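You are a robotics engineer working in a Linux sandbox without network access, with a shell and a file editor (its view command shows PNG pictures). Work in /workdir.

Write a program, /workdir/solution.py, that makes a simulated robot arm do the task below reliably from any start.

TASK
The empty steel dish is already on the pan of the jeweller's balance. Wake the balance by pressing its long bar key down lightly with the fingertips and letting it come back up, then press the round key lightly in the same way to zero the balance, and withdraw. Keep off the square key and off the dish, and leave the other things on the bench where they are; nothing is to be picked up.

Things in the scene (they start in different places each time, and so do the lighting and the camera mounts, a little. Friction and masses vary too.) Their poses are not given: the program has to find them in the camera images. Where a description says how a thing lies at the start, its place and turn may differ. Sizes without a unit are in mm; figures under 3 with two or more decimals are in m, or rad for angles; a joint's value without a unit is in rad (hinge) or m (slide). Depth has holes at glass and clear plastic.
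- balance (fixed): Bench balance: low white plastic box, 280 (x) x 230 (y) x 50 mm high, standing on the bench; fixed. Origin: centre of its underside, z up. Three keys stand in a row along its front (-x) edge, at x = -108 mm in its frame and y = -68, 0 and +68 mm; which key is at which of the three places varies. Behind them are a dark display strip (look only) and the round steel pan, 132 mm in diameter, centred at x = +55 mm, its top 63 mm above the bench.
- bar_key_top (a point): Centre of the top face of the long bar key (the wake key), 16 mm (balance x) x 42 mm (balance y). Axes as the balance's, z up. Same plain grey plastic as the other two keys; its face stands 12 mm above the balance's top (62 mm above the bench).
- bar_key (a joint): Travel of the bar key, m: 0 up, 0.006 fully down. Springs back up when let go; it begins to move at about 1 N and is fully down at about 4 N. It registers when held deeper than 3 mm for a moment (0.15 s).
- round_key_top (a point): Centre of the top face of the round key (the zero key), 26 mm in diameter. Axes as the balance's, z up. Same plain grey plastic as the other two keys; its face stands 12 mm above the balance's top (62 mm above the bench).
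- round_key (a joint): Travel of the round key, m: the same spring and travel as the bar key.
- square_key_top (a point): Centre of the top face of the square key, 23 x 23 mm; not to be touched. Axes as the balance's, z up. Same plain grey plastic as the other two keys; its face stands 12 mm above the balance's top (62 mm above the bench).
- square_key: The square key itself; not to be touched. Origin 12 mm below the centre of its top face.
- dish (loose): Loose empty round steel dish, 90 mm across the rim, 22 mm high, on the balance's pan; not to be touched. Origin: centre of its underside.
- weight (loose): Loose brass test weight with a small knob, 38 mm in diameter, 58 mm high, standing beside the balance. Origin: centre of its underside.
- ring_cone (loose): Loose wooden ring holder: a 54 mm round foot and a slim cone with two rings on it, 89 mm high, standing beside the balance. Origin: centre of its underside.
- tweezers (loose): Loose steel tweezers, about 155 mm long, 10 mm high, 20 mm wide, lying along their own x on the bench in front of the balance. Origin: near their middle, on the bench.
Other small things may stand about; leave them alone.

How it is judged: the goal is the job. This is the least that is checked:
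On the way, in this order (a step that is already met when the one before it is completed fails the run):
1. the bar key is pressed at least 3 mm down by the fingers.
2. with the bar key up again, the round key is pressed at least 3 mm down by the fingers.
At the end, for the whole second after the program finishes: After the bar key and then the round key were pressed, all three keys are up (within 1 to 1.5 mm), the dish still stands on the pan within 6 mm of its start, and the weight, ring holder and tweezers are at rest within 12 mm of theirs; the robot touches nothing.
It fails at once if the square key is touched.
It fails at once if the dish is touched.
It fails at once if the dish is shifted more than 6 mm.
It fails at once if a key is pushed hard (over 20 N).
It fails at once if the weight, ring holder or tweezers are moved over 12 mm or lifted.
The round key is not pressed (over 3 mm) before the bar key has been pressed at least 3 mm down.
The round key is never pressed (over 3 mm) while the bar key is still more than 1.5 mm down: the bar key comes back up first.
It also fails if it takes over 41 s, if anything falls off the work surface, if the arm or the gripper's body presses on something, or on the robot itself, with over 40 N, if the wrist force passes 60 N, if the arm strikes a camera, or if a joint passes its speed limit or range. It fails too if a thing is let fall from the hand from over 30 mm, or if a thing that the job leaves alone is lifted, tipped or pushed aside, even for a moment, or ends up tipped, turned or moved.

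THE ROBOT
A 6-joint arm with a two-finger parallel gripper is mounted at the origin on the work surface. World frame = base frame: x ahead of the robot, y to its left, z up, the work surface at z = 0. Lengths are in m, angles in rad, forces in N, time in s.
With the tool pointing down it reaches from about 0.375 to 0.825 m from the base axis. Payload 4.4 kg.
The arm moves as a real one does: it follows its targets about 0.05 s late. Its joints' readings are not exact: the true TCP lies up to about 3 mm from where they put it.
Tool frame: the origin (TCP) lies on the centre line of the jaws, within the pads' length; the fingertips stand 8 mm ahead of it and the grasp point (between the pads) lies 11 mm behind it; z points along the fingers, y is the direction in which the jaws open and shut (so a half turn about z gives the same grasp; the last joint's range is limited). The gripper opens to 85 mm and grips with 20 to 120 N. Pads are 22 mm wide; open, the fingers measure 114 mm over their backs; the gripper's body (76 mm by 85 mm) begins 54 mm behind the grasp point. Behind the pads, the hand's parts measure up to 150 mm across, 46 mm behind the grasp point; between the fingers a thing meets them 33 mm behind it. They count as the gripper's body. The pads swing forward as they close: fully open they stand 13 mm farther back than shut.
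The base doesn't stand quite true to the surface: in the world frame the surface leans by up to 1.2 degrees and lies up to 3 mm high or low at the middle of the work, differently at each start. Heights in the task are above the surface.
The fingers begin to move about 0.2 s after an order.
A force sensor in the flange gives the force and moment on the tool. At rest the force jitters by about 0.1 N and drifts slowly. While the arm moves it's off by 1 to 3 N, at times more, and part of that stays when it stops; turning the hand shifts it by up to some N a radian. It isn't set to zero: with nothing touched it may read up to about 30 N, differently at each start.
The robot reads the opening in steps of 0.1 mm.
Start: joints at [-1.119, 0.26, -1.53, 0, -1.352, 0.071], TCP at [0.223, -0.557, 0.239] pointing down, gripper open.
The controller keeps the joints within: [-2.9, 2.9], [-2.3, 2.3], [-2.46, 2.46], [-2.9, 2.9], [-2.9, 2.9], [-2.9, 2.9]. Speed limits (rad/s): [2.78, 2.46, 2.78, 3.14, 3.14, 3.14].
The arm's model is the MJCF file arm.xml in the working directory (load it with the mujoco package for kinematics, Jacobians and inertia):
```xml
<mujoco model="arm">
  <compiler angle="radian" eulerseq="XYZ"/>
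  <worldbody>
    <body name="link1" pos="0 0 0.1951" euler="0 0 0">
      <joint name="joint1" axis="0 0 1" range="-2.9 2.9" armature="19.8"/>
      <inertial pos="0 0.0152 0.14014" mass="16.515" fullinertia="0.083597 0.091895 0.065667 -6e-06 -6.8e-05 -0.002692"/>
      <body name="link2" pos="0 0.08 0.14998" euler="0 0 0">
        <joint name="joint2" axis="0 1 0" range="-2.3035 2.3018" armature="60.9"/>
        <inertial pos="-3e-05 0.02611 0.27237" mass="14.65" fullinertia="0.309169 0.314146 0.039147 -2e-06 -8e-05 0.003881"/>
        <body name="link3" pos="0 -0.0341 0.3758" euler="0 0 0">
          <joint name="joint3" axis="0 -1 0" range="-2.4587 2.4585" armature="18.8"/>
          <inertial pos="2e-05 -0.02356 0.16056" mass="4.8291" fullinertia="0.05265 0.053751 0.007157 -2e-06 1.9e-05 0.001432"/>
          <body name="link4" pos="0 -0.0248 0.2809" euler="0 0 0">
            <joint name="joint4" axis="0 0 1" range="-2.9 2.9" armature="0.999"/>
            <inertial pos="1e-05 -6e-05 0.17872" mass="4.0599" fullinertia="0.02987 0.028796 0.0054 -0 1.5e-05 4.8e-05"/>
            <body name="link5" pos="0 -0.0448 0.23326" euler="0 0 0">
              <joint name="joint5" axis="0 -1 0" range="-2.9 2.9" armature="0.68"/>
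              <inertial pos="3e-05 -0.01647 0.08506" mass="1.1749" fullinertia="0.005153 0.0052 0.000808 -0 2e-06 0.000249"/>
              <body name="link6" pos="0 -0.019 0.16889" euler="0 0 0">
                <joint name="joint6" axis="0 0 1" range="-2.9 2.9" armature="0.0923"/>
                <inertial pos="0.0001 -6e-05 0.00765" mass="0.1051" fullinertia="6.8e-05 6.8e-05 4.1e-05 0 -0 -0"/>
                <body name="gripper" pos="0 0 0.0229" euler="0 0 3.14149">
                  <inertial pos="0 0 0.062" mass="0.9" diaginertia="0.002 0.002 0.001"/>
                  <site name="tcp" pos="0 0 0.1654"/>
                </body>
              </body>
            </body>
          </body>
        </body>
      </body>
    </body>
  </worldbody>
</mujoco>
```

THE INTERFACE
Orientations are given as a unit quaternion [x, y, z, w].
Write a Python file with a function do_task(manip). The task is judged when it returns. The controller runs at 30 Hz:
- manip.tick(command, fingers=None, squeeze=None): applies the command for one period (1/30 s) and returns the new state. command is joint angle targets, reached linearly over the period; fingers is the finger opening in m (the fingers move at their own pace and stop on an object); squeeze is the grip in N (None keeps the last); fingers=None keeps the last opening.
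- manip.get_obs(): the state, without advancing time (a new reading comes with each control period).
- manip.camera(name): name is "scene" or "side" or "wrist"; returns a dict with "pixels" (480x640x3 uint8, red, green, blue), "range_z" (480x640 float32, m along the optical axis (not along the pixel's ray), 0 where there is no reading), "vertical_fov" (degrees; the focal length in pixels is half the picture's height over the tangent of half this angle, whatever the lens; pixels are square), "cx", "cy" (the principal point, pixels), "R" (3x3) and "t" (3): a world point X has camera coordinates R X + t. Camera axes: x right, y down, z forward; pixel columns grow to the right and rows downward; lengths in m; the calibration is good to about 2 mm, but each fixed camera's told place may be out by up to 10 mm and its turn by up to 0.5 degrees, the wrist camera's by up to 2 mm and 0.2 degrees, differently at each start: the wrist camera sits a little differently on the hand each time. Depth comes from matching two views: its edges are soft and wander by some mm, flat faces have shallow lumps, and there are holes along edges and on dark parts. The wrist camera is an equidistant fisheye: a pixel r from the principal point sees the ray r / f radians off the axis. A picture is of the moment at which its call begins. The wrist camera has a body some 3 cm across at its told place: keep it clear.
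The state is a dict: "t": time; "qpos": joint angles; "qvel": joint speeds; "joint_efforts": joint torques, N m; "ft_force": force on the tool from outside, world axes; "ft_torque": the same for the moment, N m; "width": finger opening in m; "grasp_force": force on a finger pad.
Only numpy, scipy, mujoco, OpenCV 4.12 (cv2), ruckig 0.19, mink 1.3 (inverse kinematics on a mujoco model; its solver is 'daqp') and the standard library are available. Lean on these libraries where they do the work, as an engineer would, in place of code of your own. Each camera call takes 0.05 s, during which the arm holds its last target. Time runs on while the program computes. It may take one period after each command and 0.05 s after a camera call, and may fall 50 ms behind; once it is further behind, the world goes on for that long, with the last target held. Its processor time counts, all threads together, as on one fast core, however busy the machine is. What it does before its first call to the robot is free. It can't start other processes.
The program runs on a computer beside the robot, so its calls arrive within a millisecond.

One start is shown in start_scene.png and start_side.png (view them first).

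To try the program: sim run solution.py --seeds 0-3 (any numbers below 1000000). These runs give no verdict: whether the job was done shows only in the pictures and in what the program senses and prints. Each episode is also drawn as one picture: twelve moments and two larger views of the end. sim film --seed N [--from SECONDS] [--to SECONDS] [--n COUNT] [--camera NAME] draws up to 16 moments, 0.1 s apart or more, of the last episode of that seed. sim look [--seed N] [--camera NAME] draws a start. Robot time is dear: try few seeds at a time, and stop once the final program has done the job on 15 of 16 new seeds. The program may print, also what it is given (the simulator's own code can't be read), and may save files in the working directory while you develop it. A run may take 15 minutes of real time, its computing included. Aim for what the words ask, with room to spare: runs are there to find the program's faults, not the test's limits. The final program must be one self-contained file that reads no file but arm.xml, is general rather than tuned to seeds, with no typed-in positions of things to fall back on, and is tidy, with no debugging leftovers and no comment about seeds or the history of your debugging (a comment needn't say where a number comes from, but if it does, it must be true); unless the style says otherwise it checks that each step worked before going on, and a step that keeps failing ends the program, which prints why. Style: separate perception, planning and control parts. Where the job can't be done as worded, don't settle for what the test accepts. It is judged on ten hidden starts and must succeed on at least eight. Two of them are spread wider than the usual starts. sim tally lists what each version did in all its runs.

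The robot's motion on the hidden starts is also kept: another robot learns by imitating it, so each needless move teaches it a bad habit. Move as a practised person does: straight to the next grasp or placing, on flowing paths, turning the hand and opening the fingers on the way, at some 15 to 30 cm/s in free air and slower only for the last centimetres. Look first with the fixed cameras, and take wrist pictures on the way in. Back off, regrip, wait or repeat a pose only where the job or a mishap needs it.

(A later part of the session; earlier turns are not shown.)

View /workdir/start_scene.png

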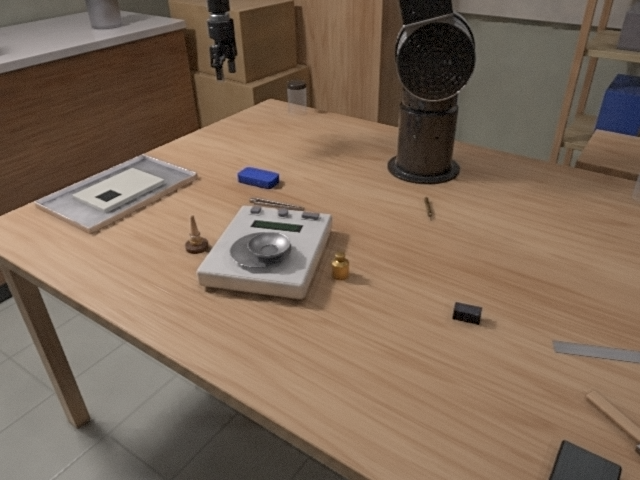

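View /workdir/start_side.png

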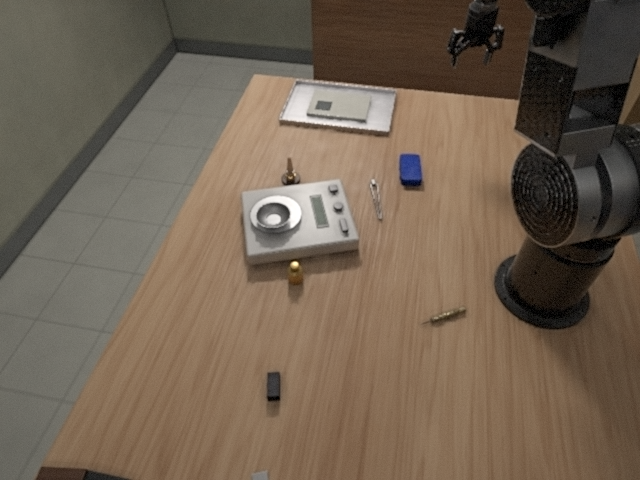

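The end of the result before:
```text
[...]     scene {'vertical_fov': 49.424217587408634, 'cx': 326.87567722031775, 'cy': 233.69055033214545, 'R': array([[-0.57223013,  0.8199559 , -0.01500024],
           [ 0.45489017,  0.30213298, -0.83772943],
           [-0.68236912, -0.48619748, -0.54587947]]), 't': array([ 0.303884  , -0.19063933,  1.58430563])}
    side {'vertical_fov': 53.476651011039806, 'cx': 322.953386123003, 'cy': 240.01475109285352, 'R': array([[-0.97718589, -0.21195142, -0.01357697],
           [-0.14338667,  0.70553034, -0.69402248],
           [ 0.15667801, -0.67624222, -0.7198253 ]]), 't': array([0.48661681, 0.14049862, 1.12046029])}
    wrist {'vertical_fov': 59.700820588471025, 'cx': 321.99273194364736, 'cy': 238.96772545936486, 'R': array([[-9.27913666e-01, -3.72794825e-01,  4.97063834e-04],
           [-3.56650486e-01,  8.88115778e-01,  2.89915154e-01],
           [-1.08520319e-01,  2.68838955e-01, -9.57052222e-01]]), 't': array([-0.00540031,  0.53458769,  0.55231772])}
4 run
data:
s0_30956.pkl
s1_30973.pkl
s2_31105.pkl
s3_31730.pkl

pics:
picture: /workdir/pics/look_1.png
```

```bash
cd /workdir; ls pics; cat > v.py <<'E'
import pickle,glob,numpy as np,cv2
rows=[]
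for f in sorted(glob.glob('data/s[0-3]_*.pkl')):
    d=pickle.load(open(f,'rb')); r=[]
    for n in('scene','side','wrist'):
        r.append(d[n]['pixels'][...,::-1]); print(n,-d[n]['R'].T@d[n]['t'])
    rows.append(np.hstack(r))
cv2.imwrite('pics/a.png',np.vstack(rows))
# top down height maps
rows=[]
for f in sorted(glob.glob('data/s[0-3]_*.pkl')):
    d=pickle.load(open(f,'rb')); r=[]
    for n in('scene','side'):
        c=d[n]; F=240/np.tan(np.radians(c['vertical_fov'])/2)
        v,u=np.mgrid[:480,:640]; z=c['range_z']
        P=(np.dstack([(u-c['cx'])/F*z,(v-c['cy'])/F*z,z])-c['t'])@c['R']
        im=cv2.applyColorMap(np.clip((P[...,2]+.02)/.11*255,0,255).astype('u1'),cv2.COLORMAP_TURBO); im[z==0]=0
        r.append(cv2.resize(im[130:350,150:450],None,fx=3,fy=3,interpolation=0))
    rows.append(np.hstack(r))
cv2.imwrite('pics/b.png',np.vstack(rows[:3]))
E
python v.py
```

View /workdir/pics/a.png

View /workdir/pics/b.png

```text
look_1.png
scene [1.34169278 0.57871236 0.70969406]
side [0.32010921 0.76171564 0.91065165]
wrist [ 0.24558763 -0.62527349  0.37361451]
scene [1.33730451 0.57994959 0.71751092]
side [0.359063   0.72907259 0.92045616]
wrist [ 0.24558389 -0.62527301  0.37361912]
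scene [1.35247678 0.56837804 0.65175221]
side [0.37374992 0.75420061 0.92583458]
wrist [ 0.24557498 -0.62527702  0.37361736]
scene [1.35262299 0.5876276  0.70102933]
side [0.35246426 0.74637984 0.95623423]
wrist [ 0.24558149 -0.62527512  0.37361838]
```

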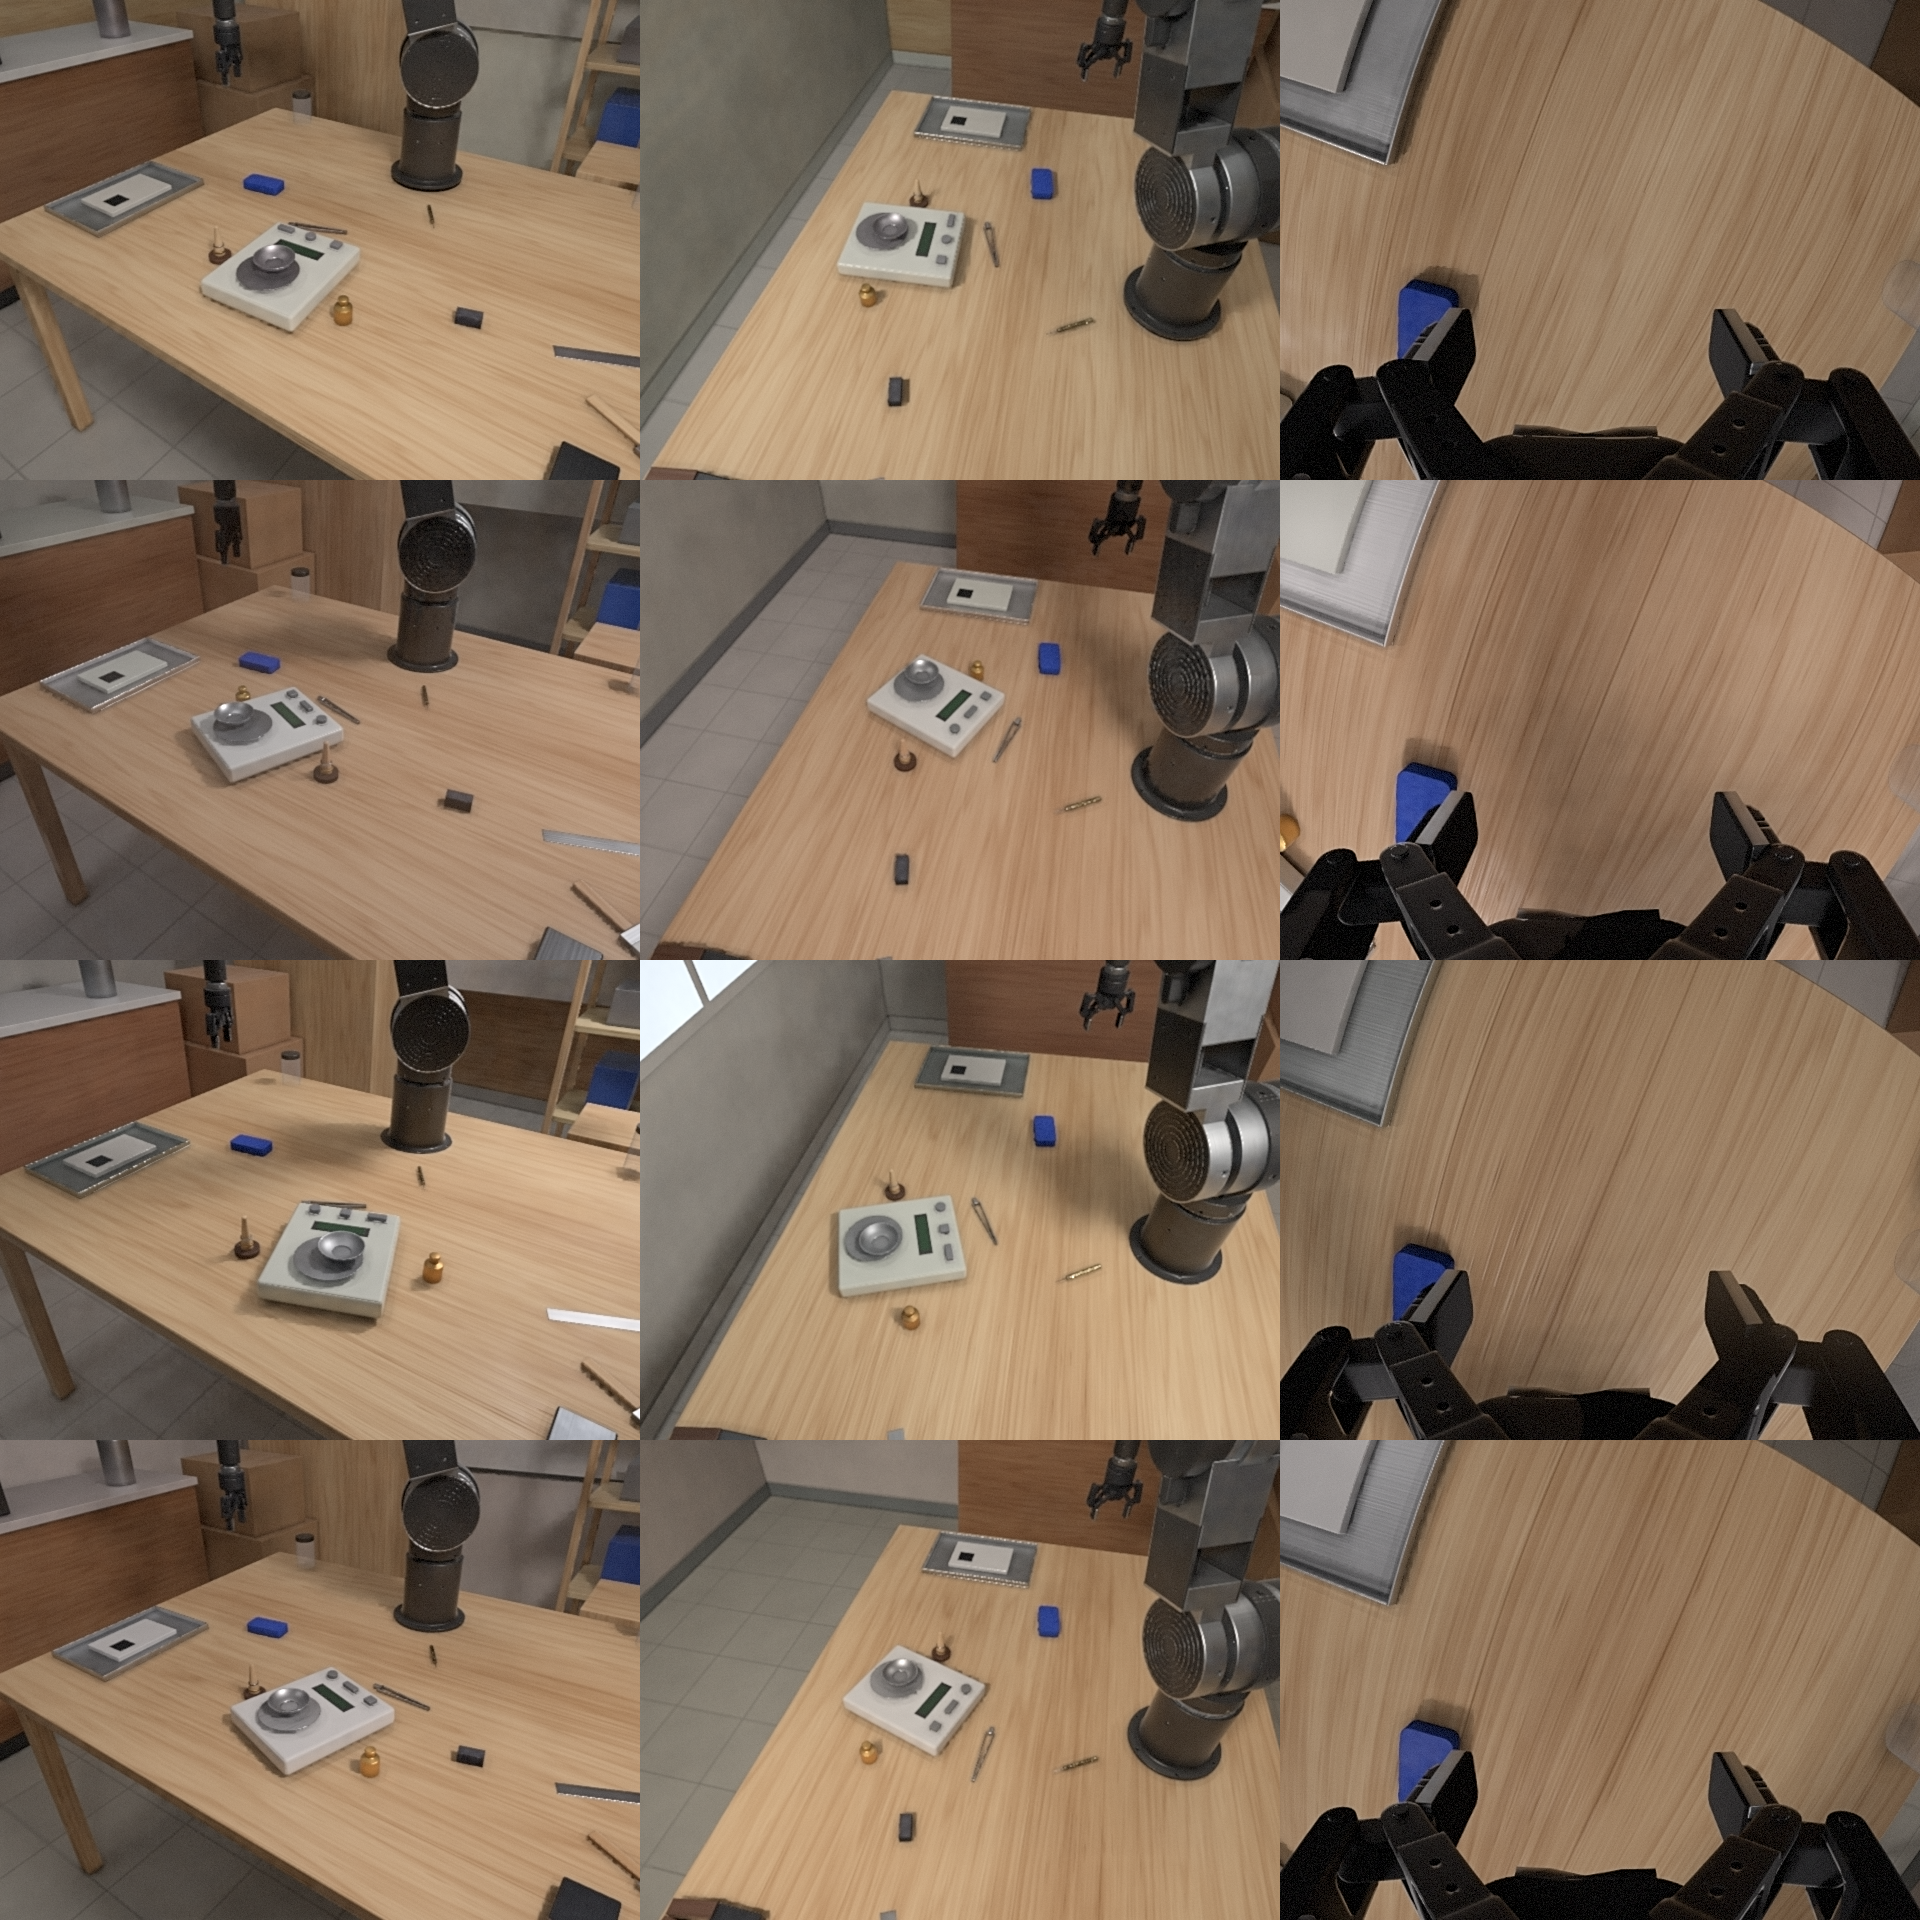

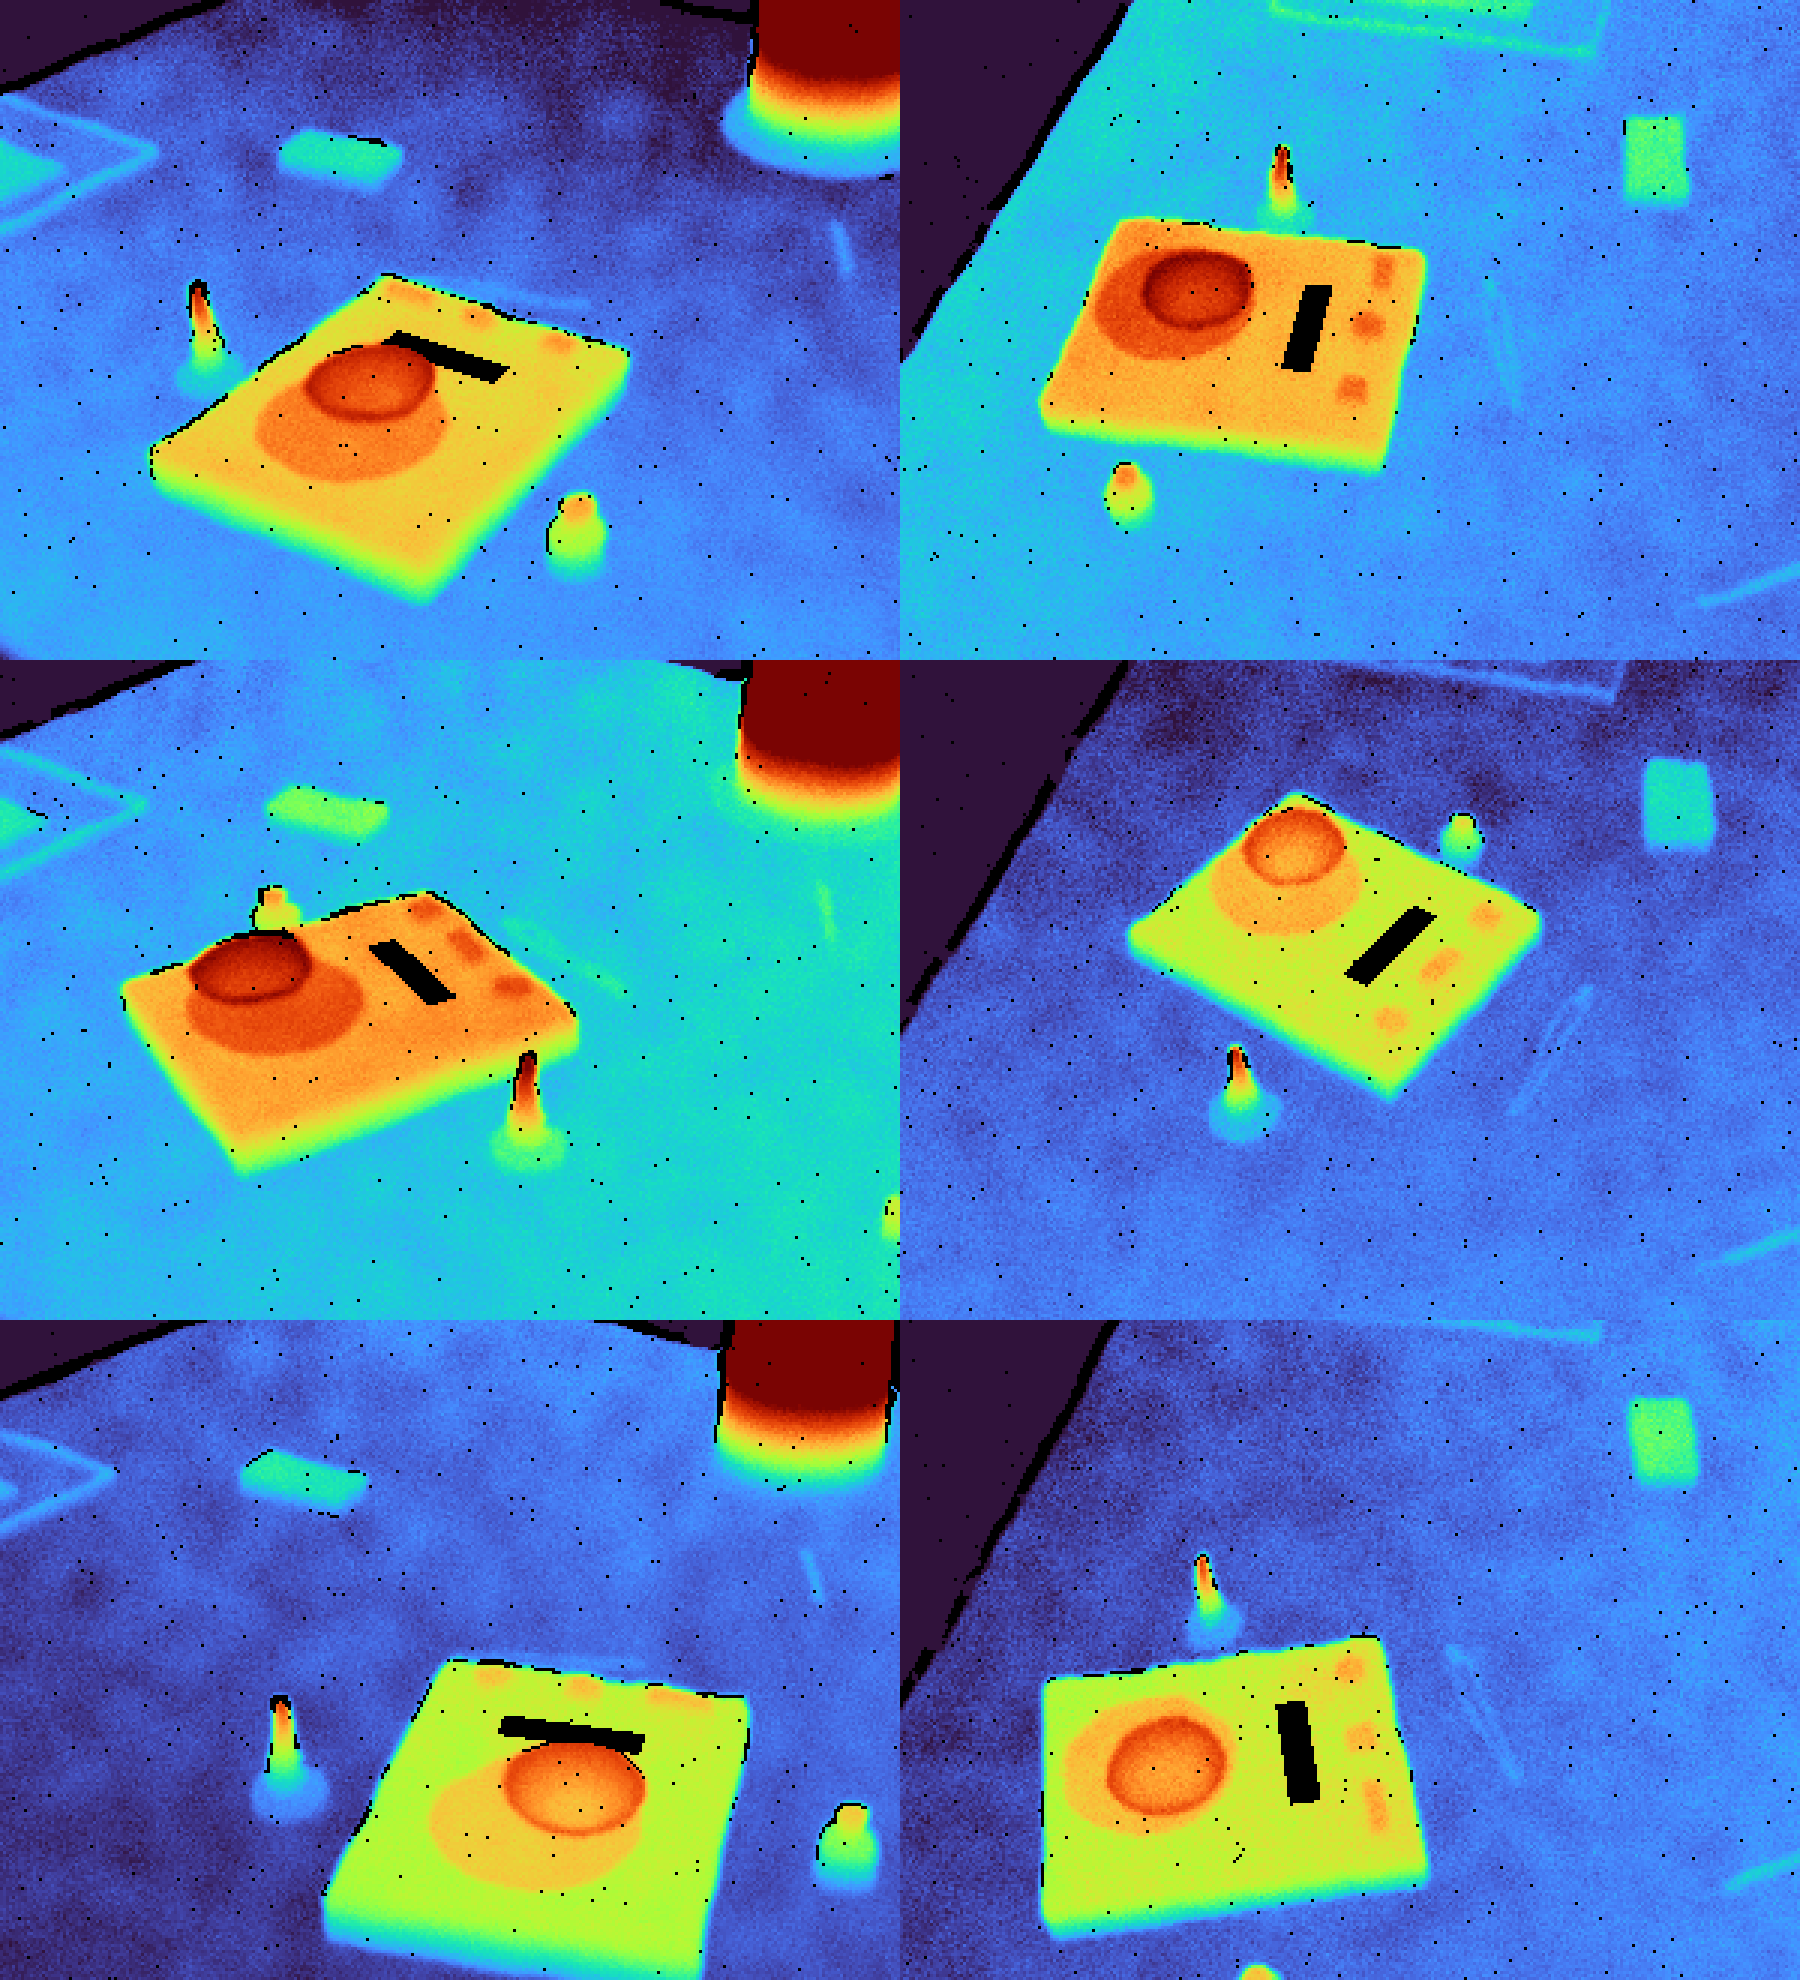

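```bash
cd /workdir; cat > per.py <<'E'
import numpy as np, cv2
from scipy import ndimage
class View:
    def __init__(s, c, fisheye):
        s.c=c; s.fish=fisheye; s.R=np.asarray(c['R']); s.t=np.asarray(c['t']); s.f=240/np.tan(np.radians(c['vertical_fov'])/2)
        s.eye=-s.R.T@s.t
    def cloud(s,step=1):
        v,u=np.mgrid[0:480:step,0:640:step]; z=s.c['range_z'][::step,::step]; ok=z>0
        x=(u[ok]-s.c['cx'])/s.f; y=(v[ok]-s.c['cy'])/s.f; z=z[ok]
        if s.fish:
            r=np.maximum(np.hypot(x,y),1e-9); k=np.tan(r)/r; x*=k;y*=k
        return (np.c_[x*z,y*z,z]-s.t)@s.R
    def project(s,P):
        Q=P@s.R.T+s.t; x=Q[...,0]/Q[...,2]; y=Q[...,1]/Q[...,2]
        if s.fish:
            r=np.maximum(np.hypot(x,y),1e-9); k=np.arctan(r)/r; x=x*k;y=y*k
        return (s.c['cx']+s.f*x).astype('f4'),(s.c['cy']+s.f*y).astype('f4')
def plane(P,tols):
    A=np.c_[P[:,:2],np.ones(len(P))]; c=np.array([0,0,np.median(P[:,2])])
    for t in tols:
        k=abs(P[:,2]-A@c)<t; c=np.linalg.lstsq(A[k],P[k,2],rcond=None)[0]
    return c
def balance(v):
    P=v.cloud(); P=P[(np.hypot(P[:,0],P[:,1])<1.05)&(np.hypot(P[:,0],P[:,1])>.2)&(P[:,2]>-.05)&(P[:,2]<.2)]
    c=plane(P[::10],(.025,.012,.006)); h=P[:,2]-P[:,:2]@c[:2]-c[2]
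    k=(h>.04)&(h<.095); Q=P[k]; hq=h[k]; cell=.004
    ij=((Q[:,:2]+1.1)/cell).astype(int); g=np.zeros((550,550),'u1'); g[ij[:,0],ij[:,1]]=1
    g=cv2.morphologyEx(g,cv2.MORPH_CLOSE,np.ones((3,3),'u1')); g=ndimage.binary_fill_holes(g).astype('u1')
    g=cv2.morphologyEx(g,cv2.MORPH_OPEN,np.ones((13,13),'u1'))
    return P,c,g,Q,hq,ij
E
cat > t1.py <<'E'
from per import *
import pickle,glob,time
rows=[]
for f in sorted(glob.glob('data/s[0-3]_*.pkl')):
    d=pickle.load(open(f,'rb')); r=[]
    for n in('scene','side'):
        t0=time.process_time()
        v=View(d[n],False); P,c,g,Q,hq,ij=balance(v)
        N,lab=cv2.connectedComponents(cv2.dilate(g,np.ones((5,5),'u1')))
        for l in range(1,N):
            k=lab[ij[:,0],ij[:,1]]==l
            (cx,cy),(w,h),a=cv2.minAreaRect(Q[k,:2].astype('f4')*1000)
            if w<h: w,h,a=h,w,a+90
            a=np.radians(a); ce=np.array([cx,cy])/1000; ax=np.array([np.cos(a),np.sin(a)])
            if (Q[k&(hq>.058),:2].mean(0)-ce)@ax<0: ax=-ax
            top=plane(Q[k],(.006,.004,.003))
            print(f,n,N,ce.round(4),round(w),round(h),np.degrees(np.arctan2(ax[1],ax[0])).round(1),c.round(4),top.round(4),np.median(hq[k]).round(4),round(time.process_time()-t0,3))
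            X,Y=np.meshgrid(np.arange(-.15,-.03,.0005),np.arange(-.125,.125,.0005),indexing='ij')
            xy=ce+X[...,None]*ax+Y[...,None]*np.array([-ax[1],ax[0]])
            W=np.dstack([xy,xy@top[:2]+top[2]+.012]); u,w_=v.project(W)
            r.append(cv2.remap(d[n]['pixels'],u,w_,cv2.INTER_CUBIC)[...,::-1])
    rows.append(np.hstack(r))
cv2.imwrite('pics/a.png',np.vstack(rows))
E
python t1.py
```

View /workdir/pics/a.png

```text
data/s0_30956.pkl scene 2 [ 0.6571 -0.025 ] 291 235 3.8 [ 0.0216  0.0022 -0.0152] [0.0158 0.0046 0.0386] 0.0507 0.204
data/s0_30956.pkl side 2 [ 0.6559 -0.0231] 282 238 3.8 [ 0.0209 -0.0026 -0.0082] [ 0.0188 -0.0085  0.043 ] 0.0508 0.224
data/s1_30973.pkl scene 2 [ 0.6025 -0.0931] 281 253 -22.8 [-0.007   0.0167  0.0136] [-0.0088  0.0155  0.0646] 0.0509 0.223
data/s1_30973.pkl side 2 [ 0.6047 -0.0913] 281 234 -21.7 [-0.0082  0.0149 -0.0015] [-0.0091  0.0093  0.0482] 0.0506 0.237
data/s2_31105.pkl scene 2 [0.6453 0.124 ] 291 230 19.9 [-0.0151  0.0032 -0.0015] [-0.0162 -0.0007  0.0499] 0.0509 0.223
data/s2_31105.pkl side 2 [0.6433 0.1227] 279 234 19.9 [-0.0207 -0.0025  0.005 ] [-0.0214 -0.0041  0.0557] 0.051 0.205
data/s3_31730.pkl scene 2 [0.6304 0.0298] 286 241 -18.6 [ 0.0033  0.0216 -0.0129] [-0.0021  0.021   0.0404] 0.0506 0.175
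data/s3_31730.pkl side 2 [0.6517 0.033 ] 285 236 -17.9 [ 0.01    0.0174 -0.016 ] [0.0084 0.012  0.0356] 0.0511 0.145
```

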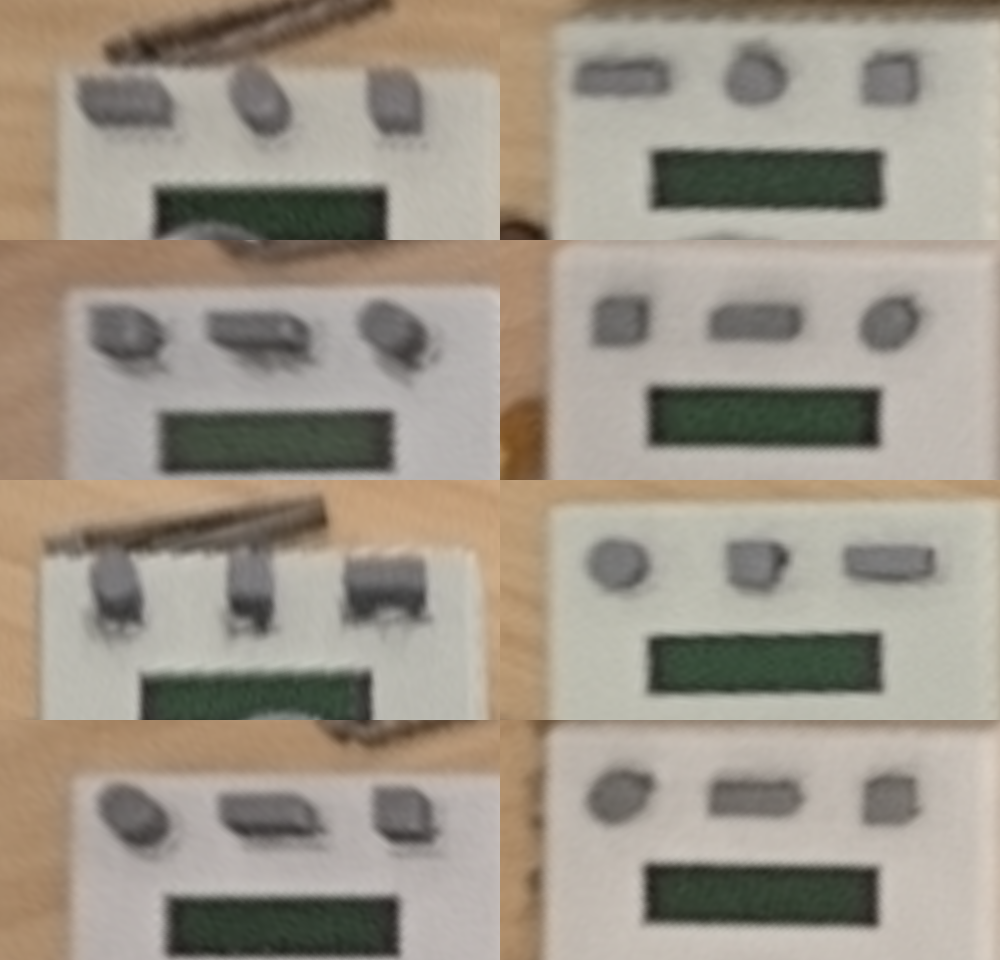

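```bash
cd /workdir; cat > solution.py <<'E'
"""Wake a jeweller's balance with its bar key, then zero it with its round key."""
import itertools
from dataclasses import dataclass

import cv2
import mink
import mujoco
import numpy as np
import ruckig
from scipy import ndimage

cv2.setNumThreads(1)

# The balance, in its own frame (m).
BODY_SIZE = np.array([0.280, 0.230])
BODY_HEIGHT = 0.050
KEY_HEIGHT = 0.012
KEY_PLACES = np.array([[-0.108, -0.068], [-0.108, 0.0], [-0.108, 0.068]])
KEY_SIZES = {"bar": (0.016, 0.042), "round": (0.026, 0.026), "square": (0.023, 0.023)}

PERIOD = 1 / 30
FINGERTIP = 0.008


class StepFailed(Exception):
    """A step could not be done; the message says why."""


def rotation(yaw):
    return np.array([[np.cos(yaw), -np.sin(yaw)], [np.sin(yaw), np.cos(yaw)]])


def wrap(angle, period=2 * np.pi):
    return (angle + period / 2) % period - period / 2


# ---------------------------------------------------------------- perception

class View:
    """One camera picture with its geometry."""

    def __init__(self, manip, name):
        shot = manip.camera(name)
        self.fisheye = name == "wrist"
        self.pixels, self.depth = shot["pixels"], shot["range_z"]
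        self.R, self.t = np.asarray(shot["R"]), np.asarray(shot["t"])
        self.cx, self.cy = shot["cx"], shot["cy"]
        self.focal = self.depth.shape[0] / 2 / np.tan(np.radians(shot["vertical_fov"]) / 2)
        self.eye = -self.R.T @ self.t

    def cloud(self, step):
        """World points of every step-th pixel that has a depth reading."""
        depth = self.depth[::step, ::step]
        rows, cols = np.nonzero(depth)
        z = depth[rows, cols]
        x, y = (cols * step - self.cx) / self.focal, (rows * step - self.cy) / self.focal
        if self.fisheye:
            angle = np.maximum(np.hypot(x, y), 1e-9)
            x, y = x * np.tan(angle) / angle, y * np.tan(angle) / angle
        return (np.column_stack([x * z, y * z, z]) - self.t) @ self.R

    def grey_at(self, points):
        """Brightness where the world points (rows x columns x 3) appear."""
        local = points @ self.R.T + self.t
        x, y = local[..., 0] / local[..., 2], local[..., 1] / local[..., 2]
        if self.fisheye:
            radius = np.maximum(np.hypot(x, y), 1e-9)
            x, y = x * np.arctan(radius) / radius, y * np.arctan(radius) / radius
        grey = cv2.cvtColor(self.pixels, cv2.COLOR_RGB2GRAY).astype(np.float32)
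        return cv2.remap(grey, np.float32(self.cx + self.focal * x), np.float32(self.cy + self.focal * y),
                         cv2.INTER_LINEAR, borderMode=cv2.BORDER_REPLICATE)


@dataclass
class Balance:
    """Pose of the balance; top is the plane z = a x + b y + c of its top face."""
    centre: np.ndarray
    yaw: float
    top: np.ndarray

    def to_world(self, local, height):
        xy = self.centre + local @ rotation(self.yaw).T
        return np.concatenate([xy, (xy @ self.top[:2] + self.top[2] + height)[..., None]], axis=-1)

    def to_local(self, points):
        return (points[..., :2] - self.centre) @ rotation(self.yaw)

    def key_top(self, place):
        return self.to_world(KEY_PLACES[place], KEY_HEIGHT)


def height_over(plane, points):
    return points[:, 2] - points[:, :2] @ plane[:2] - plane[2]


def fit_plane(points, bands):
    """The dominant near-level plane, refitted to the points within each narrowing band."""
    plane = np.array([0.0, 0.0, np.median(points[:, 2])])
    for band in bands:
        near = points[np.abs(height_over(plane, points)) < band]
        plane = np.linalg.lstsq(np.column_stack([near[:, :2], np.ones(len(near))]), near[:, 2], rcond=None)[0]
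    return plane


def find_balance(points):
    """The plateau of the balance's height and size in a fixed camera's points, or None."""
    reach, cell = 1.1, 0.005
    points = points[(np.hypot(points[:, 0], points[:, 1]) < reach) & (np.abs(points[:, 2] - 0.04) < 0.09)]
    bench = fit_plane(points[np.abs(points[:, 2]) < 0.04][::10], (0.025, 0.012, 0.006))
    height = height_over(bench, points) - BODY_HEIGHT
    raised = (height > -0.010) & (height < 0.045)
    points, height = points[raised], height[raised]

    cells = tuple(((points[:, :2] + reach) / cell).astype(int).T)
    grid = np.zeros((int(2 * reach / cell) + 1,) * 2, np.uint8)
    grid[cells] = 1
    grid = cv2.morphologyEx(grid, cv2.MORPH_CLOSE, np.ones((3, 3), np.uint8))
    grid = ndimage.binary_fill_holes(grid).astype(np.uint8)
    grid = cv2.morphologyEx(grid, cv2.MORPH_OPEN, cv2.getStructuringElement(cv2.MORPH_ELLIPSE, (11, 11)))
    count, labels = cv2.connectedComponents(cv2.dilate(grid, np.ones((3, 3), np.uint8)))

    best, best_misfit = None, 0.035
    for label in range(1, count):
        inside = labels[cells] == label
        flat, pan = points[inside & (height < 0.006)], points[inside & (height > 0.009)]
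        if len(flat) < 200 or len(pan) < 30:
            continue
        centre, size, degrees = cv2.minAreaRect(np.float32(flat[:, :2]))
        misfit = np.abs(np.sort(size)[::-1] - BODY_SIZE).max()
        if misfit < best_misfit:
            yaw = np.radians(degrees if size[0] > size[1] else degrees + 90)
            if (pan[:, :2].mean(axis=0) - centre) @ rotation(yaw)[:, 0] < 0:
                yaw += np.pi
            top = bench + [0, 0, np.median(height_over(bench, flat))]
            best, best_misfit = Balance(np.array(centre), wrap(yaw), top), misfit
    return best


def edges(image, blur):
    smooth = cv2.GaussianBlur(image, (0, 0), blur)
    return np.dstack([cv2.Sobel(smooth, cv2.CV_32F, 1, 0), cv2.Sobel(smooth, cv2.CV_32F, 0, 1)])


def key_silhouette(name, foot_shift, half, cell):
    """A dark key on a light ground, as it appears in the plane of its top face."""
    if name == "round":
        angles = np.linspace(0, 2 * np.pi, 48, endpoint=False)
        outline = np.column_stack([np.cos(angles), np.sin(angles)])
    else:
        outline = np.array([[-1.0, -1.0], [-1.0, 1.0], [1.0, 1.0], [1.0, -1.0]])
    outline = outline * KEY_SIZES[name] / 2
    fine = 4
    corners = (np.vstack([outline, outline + foot_shift]) / cell + half + 0.5) * fine - 0.5
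    size = 2 * half + 1
    image = np.full((size[1] * fine, size[0] * fine), 255, np.uint8)
    cv2.fillConvexPoly(image, cv2.convexHull(np.int32(np.round(corners * 16))), 0, shift=4)
    return cv2.resize(image, tuple(size), interpolation=cv2.INTER_AREA).astype(np.float32)


def match_keys(view, balance, search, cell):
    """Match each key shape at each place: scores[place][name], centres[place][name] (balance frame)."""
    half = np.round(np.array([0.023, 0.028]) / cell).astype(int)
    slack = round(search / cell)
    window = np.dstack(np.meshgrid(*(np.arange(-n, n + 1) * cell for n in half + slack)))
    scores, centres = [], []
    for place, nominal in enumerate(KEY_PLACES):
        seen = edges(view.grey_at(balance.to_world(nominal + window, KEY_HEIGHT)), 1.2)
        rise = view.eye[2] - balance.key_top(place)[2]
        foot_shift = (balance.to_local(view.eye) - nominal) * KEY_HEIGHT / (rise + KEY_HEIGHT)
        scores.append({})
        centres.append({})
        for name in KEY_SIZES:
            model = edges(key_silhouette(name, foot_shift, half, cell), 1.2)
            _, score, _, peak = cv2.minMaxLoc(cv2.matchTemplate(seen, model, cv2.TM_CCORR_NORMED))
            scores[place][name] = score
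            centres[place][name] = nominal + (np.array(peak) - slack) * cell
    return scores, centres


def rank_layouts(scores):
    """The six orders of the keys with their mean match scores, best first."""
    layouts = [(np.mean([scores[place][name] for place, name in enumerate(order)]), order)
               for order in itertools.permutations(KEY_SIZES)]
    return sorted(layouts, reverse=True)


def align_to_keys(balance, centres):
    """The balance moved so that its key places meet the measured centres, and the worst misfit."""
    row = centres[2] - centres[0]
    turn = np.arctan2(-row[0], row[1])
    shift = centres.mean(axis=0) - rotation(turn) @ KEY_PLACES.mean(axis=0)
    misfit = np.linalg.norm(KEY_PLACES @ rotation(turn).T + shift - centres, axis=1).max()
    return Balance(balance.centre + rotation(balance.yaw) @ shift, balance.yaw + turn, balance.top), misfit


def level_to_top(view, balance):
    """The balance with its top's height taken from the view's depth around the keys."""
    points = view.cloud(4)
    local = balance.to_local(points)
    around = (np.abs(local[:, 0] + 0.100) < 0.028) & (np.abs(local[:, 1]) < 0.100)
    rise = height_over(balance.top, points[around])
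    rise = rise[np.abs(rise) < 0.035]
    if len(rise) < 100:
        return None
    rise = rise[np.abs(rise - np.median(rise)) < 0.003]
    return Balance(balance.centre, balance.yaw, balance.top + [0, 0, np.median(rise)])


# ------------------------------------------------------------------- control

class Channel:
    """Jerk-limited motion of a few coordinates that can be given a new goal at any time."""

    def __init__(self, position):
        count = len(position)
        self.generator = ruckig.Ruckig(count, PERIOD)
        self.input, self.output = ruckig.InputParameter(count), ruckig.OutputParameter(count)
        self.input.synchronization = ruckig.Synchronization.Phase
        self.input.current_position = list(position)
        self.time_left = 0.0

    @property
    def position(self):
        return np.array(self.input.current_position)

    def aim(self, goal, speed, acceleration, jerk, end_velocity=0.0):
        full = np.ones(len(goal))
        self.input.target_position = list(goal)
        self.input.target_velocity = list(end_velocity * full)
        self.input.max_velocity = list(speed * full)
        self.input.max_acceleration = list(acceleration * full)
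        self.input.max_jerk = list(jerk * full)
        self.time_left = np.inf

    def advance(self):
        if self.time_left > 0:
            self.generator.update(self.input, self.output)
            self.output.pass_to_input(self.input)
            self.time_left = max(self.output.trajectory.duration - self.output.time, 0.0)


class Arm:
    def __init__(self, manip):
        self.manip = manip
        self.model = mujoco.MjModel.from_xml_path("arm.xml")
        self.commanded = mink.Configuration(self.model)
        self.measured = mink.Configuration(self.model)
        self.task = mink.FrameTask("tcp", "site", position_cost=1.0, orientation_cost=0.3)
        self.limits = [mink.ConfigurationLimit(self.model)]
        self.state = manip.get_obs()
        self.commanded.update(np.array(self.state["qpos"]))
        pose = self.commanded.get_transform_frame_to_world("tcp", "site")
        axes = pose.rotation().as_matrix()
        self.travel = Channel([*(pose.translation() - [0, 0, FINGERTIP]), np.arctan2(axes[1, 0], axes[0, 0])])
        self.dip = Channel([0.0])

    def step(self):
        self.travel.advance()
        self.dip.advance()
        x, y, z, yaw = self.travel.position
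        down = mink.SO3.from_z_radians(yaw) @ mink.SO3.from_x_radians(np.pi)
        self.task.set_target(mink.SE3.from_rotation_and_translation(
            down, np.array([x, y, z + self.dip.position[0] + FINGERTIP])))
        for _ in range(2):
            velocity = mink.solve_ik(self.commanded, [self.task], PERIOD, "daqp", damping=1e-8, limits=self.limits)
            self.commanded.integrate_inplace(velocity, PERIOD)
        self.state = self.manip.tick(self.commanded.q, fingers=0.0)
E
cat > exp.py <<'E'
import sys; sys.path.insert(0,'/workdir')
exec(open('/workdir/solution.py').read())
import pickle,time
class Log:
    def __init__(s,m): s.m=m; s.ticks=[]; s.cams=[]; s.last=None
    def get_obs(s): s.last=s.m.get_obs(); return s.last
    def tick(s,c,**k):
        o=s.m.tick(c,**k); s.ticks.append((np.array(c),o)); s.last=o; return o
    def camera(s,n):
        c=s.m.camera(n); s.cams.append((n,s.last['t'],c)); return c
def do_task(m):
    m=Log(m); arm=Arm(m)
    vs=[View(m,n) for n in('side','scene')]
    v=vs[0]; b=find_balance(v.cloud(2)); sc,ce=match_keys(v,b,.012,.001); L=rank_layouts(sc); print(L[:3])
    order=L[0][1]; b,mis=align_to_keys(b,np.array([ce[i][n] for i,n in enumerate(order)])); print(b,mis)
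    p=arm.travel.position; print(p)
    k=b.key_top(order.index('bar')); yaw=p[3]+np.arctan2(k[1],k[0])-np.arctan2(p[1],p[0]); yaw+=wrap(b.yaw-yaw,np.pi)
    goal=np.r_[k+[0,0,.09],yaw]; d=abs(goal-p)/np.linalg.norm((goal-p)[:3]); d=np.maximum(d,.3)
    arm.travel.aim(goal,.27*d,.6*d,3*d)
    for tl in(.8,.4,0):
        while arm.travel.time_left>tl: arm.step()
        if tl==0:
            for _ in range(6): arm.step()
        v=View(m,'wrist')
    for it in range(2):
        b=level_to_top(v,b); sc,ce=match_keys(v,b,.02,.001); L=rank_layouts(sc); print(L[:3])
        order=L[0][1]; b,mis=align_to_keys(b,np.array([ce[i][n] for i,n in enumerate(order)])); print(b,mis)
    marks=[]
    for name,creep in(('bar',.008),('round',.016)):
        k=b.key_top(order.index(name)); arm.travel.aim(np.r_[k+[0,0,.09],yaw],.2,.6,3)
        while arm.travel.time_left>0: arm.step()
        arm.dip.aim([-.08],.15,.6,4,-creep)
        while arm.dip.time_left>0: arm.step()
        arm.dip.aim([-.099],creep,.6,10); F=[]
        while arm.dip.time_left>0:
            arm.step(); F.append(arm.state['ft_force'][2])
            if len(F)>8 and F[-1]-np.mean(F[4:8])>(4.6 if name=='bar' else 3.3): break
        arm.dip.time_left=0; arm.dip.input.current_velocity=[0]
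        for _ in range(12): arm.step()
        arm.dip.aim([-.06],.03 if name=='bar' else .1,.5,4)
        while arm.dip.time_left>0: arm.step()
        marks.append(k)
    arm.dip.aim([0],.15,.5,4)
    while arm.dip.time_left>0: arm.step()
    View(m,'wrist')
    pickle.dump(dict(ticks=m.ticks,cams=m.cams,marks=marks),open(f'/workdir/data/e{int(time.time()*1000)}.pkl','wb'))
E
cat > t2.py <<'E'
from solution import *
import pickle,glob,time
class M:
    def __init__(s,d): s.d=d
    def camera(s,n): return s.d[n]
for f in sorted(glob.glob('data/s[0-3]_*.pkl')):
    d=M(pickle.load(open(f,'rb')))
    for n in('scene','side'):
        t0=time.process_time(); v=View(d,n); b=find_balance(v.cloud(2)); t1=time.process_time()
        sc,ce=match_keys(v,b,.012,.001); L=rank_layouts(sc)
        b2,mis=align_to_keys(b,np.array([ce[i][n] for i,n in enumerate(L[0][1])]))
        print(n,[(round(float(s),3),''.join(x[0] for x in o)) for s,o in L[:3]],b.centre.round(3),round(b.yaw,3),b2.key_top(1).round(3),round(b2.yaw,3),round(mis,4),round(t1-t0,3),round(time.process_time()-t1,3))
E
python t2.py
```

```text
scene [(0.564, 'brs'), (0.509, 'bsr'), (0.43, 'rbs')] [ 0.662 -0.025] 0.076 [ 0.552 -0.031  0.058] 0.091 0.0011 0.025 0.016
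side [(0.745, 'brs'), (0.724, 'bsr'), (0.548, 'rbs')] [ 0.655 -0.022] 0.064 [ 0.547 -0.033  0.065] 0.064 0.002 0.02 0.015
scene [(0.639, 'sbr'), (0.597, 'rbs'), (0.541, 'bsr')] [ 0.604 -0.092] -0.395 [ 0.503 -0.053  0.071] -0.388 0.0011 0.021 0.015
side [(0.752, 'sbr'), (0.702, 'rbs'), (0.587, 'bsr')] [ 0.605 -0.09 ] -0.361 [ 0.505 -0.053  0.055] -0.383 0.0007 0.018 0.014
scene [(0.521, 'rsb'), (0.508, 'srb'), (0.38, 'bsr')] [0.646 0.125] 0.348 [0.553 0.089 0.052] 0.392 0.004 0.019 0.015
side [(0.754, 'rsb'), (0.736, 'srb'), (0.557, 'brs')] [0.643 0.124] 0.358 [0.542 0.084 0.056] 0.351 0.0017 0.018 0.014
scene [(0.656, 'rbs'), (0.598, 'sbr'), (0.558, 'rsb')] [0.634 0.031] -0.343 [0.53  0.067 0.052] -0.321 0.0007 0.018 0.014
side [(0.779, 'rbs'), (0.738, 'sbr'), (0.605, 'rsb')] [0.651 0.033] -0.315 [0.548 0.065 0.053] -0.33 0.0 0.016 0.015
```

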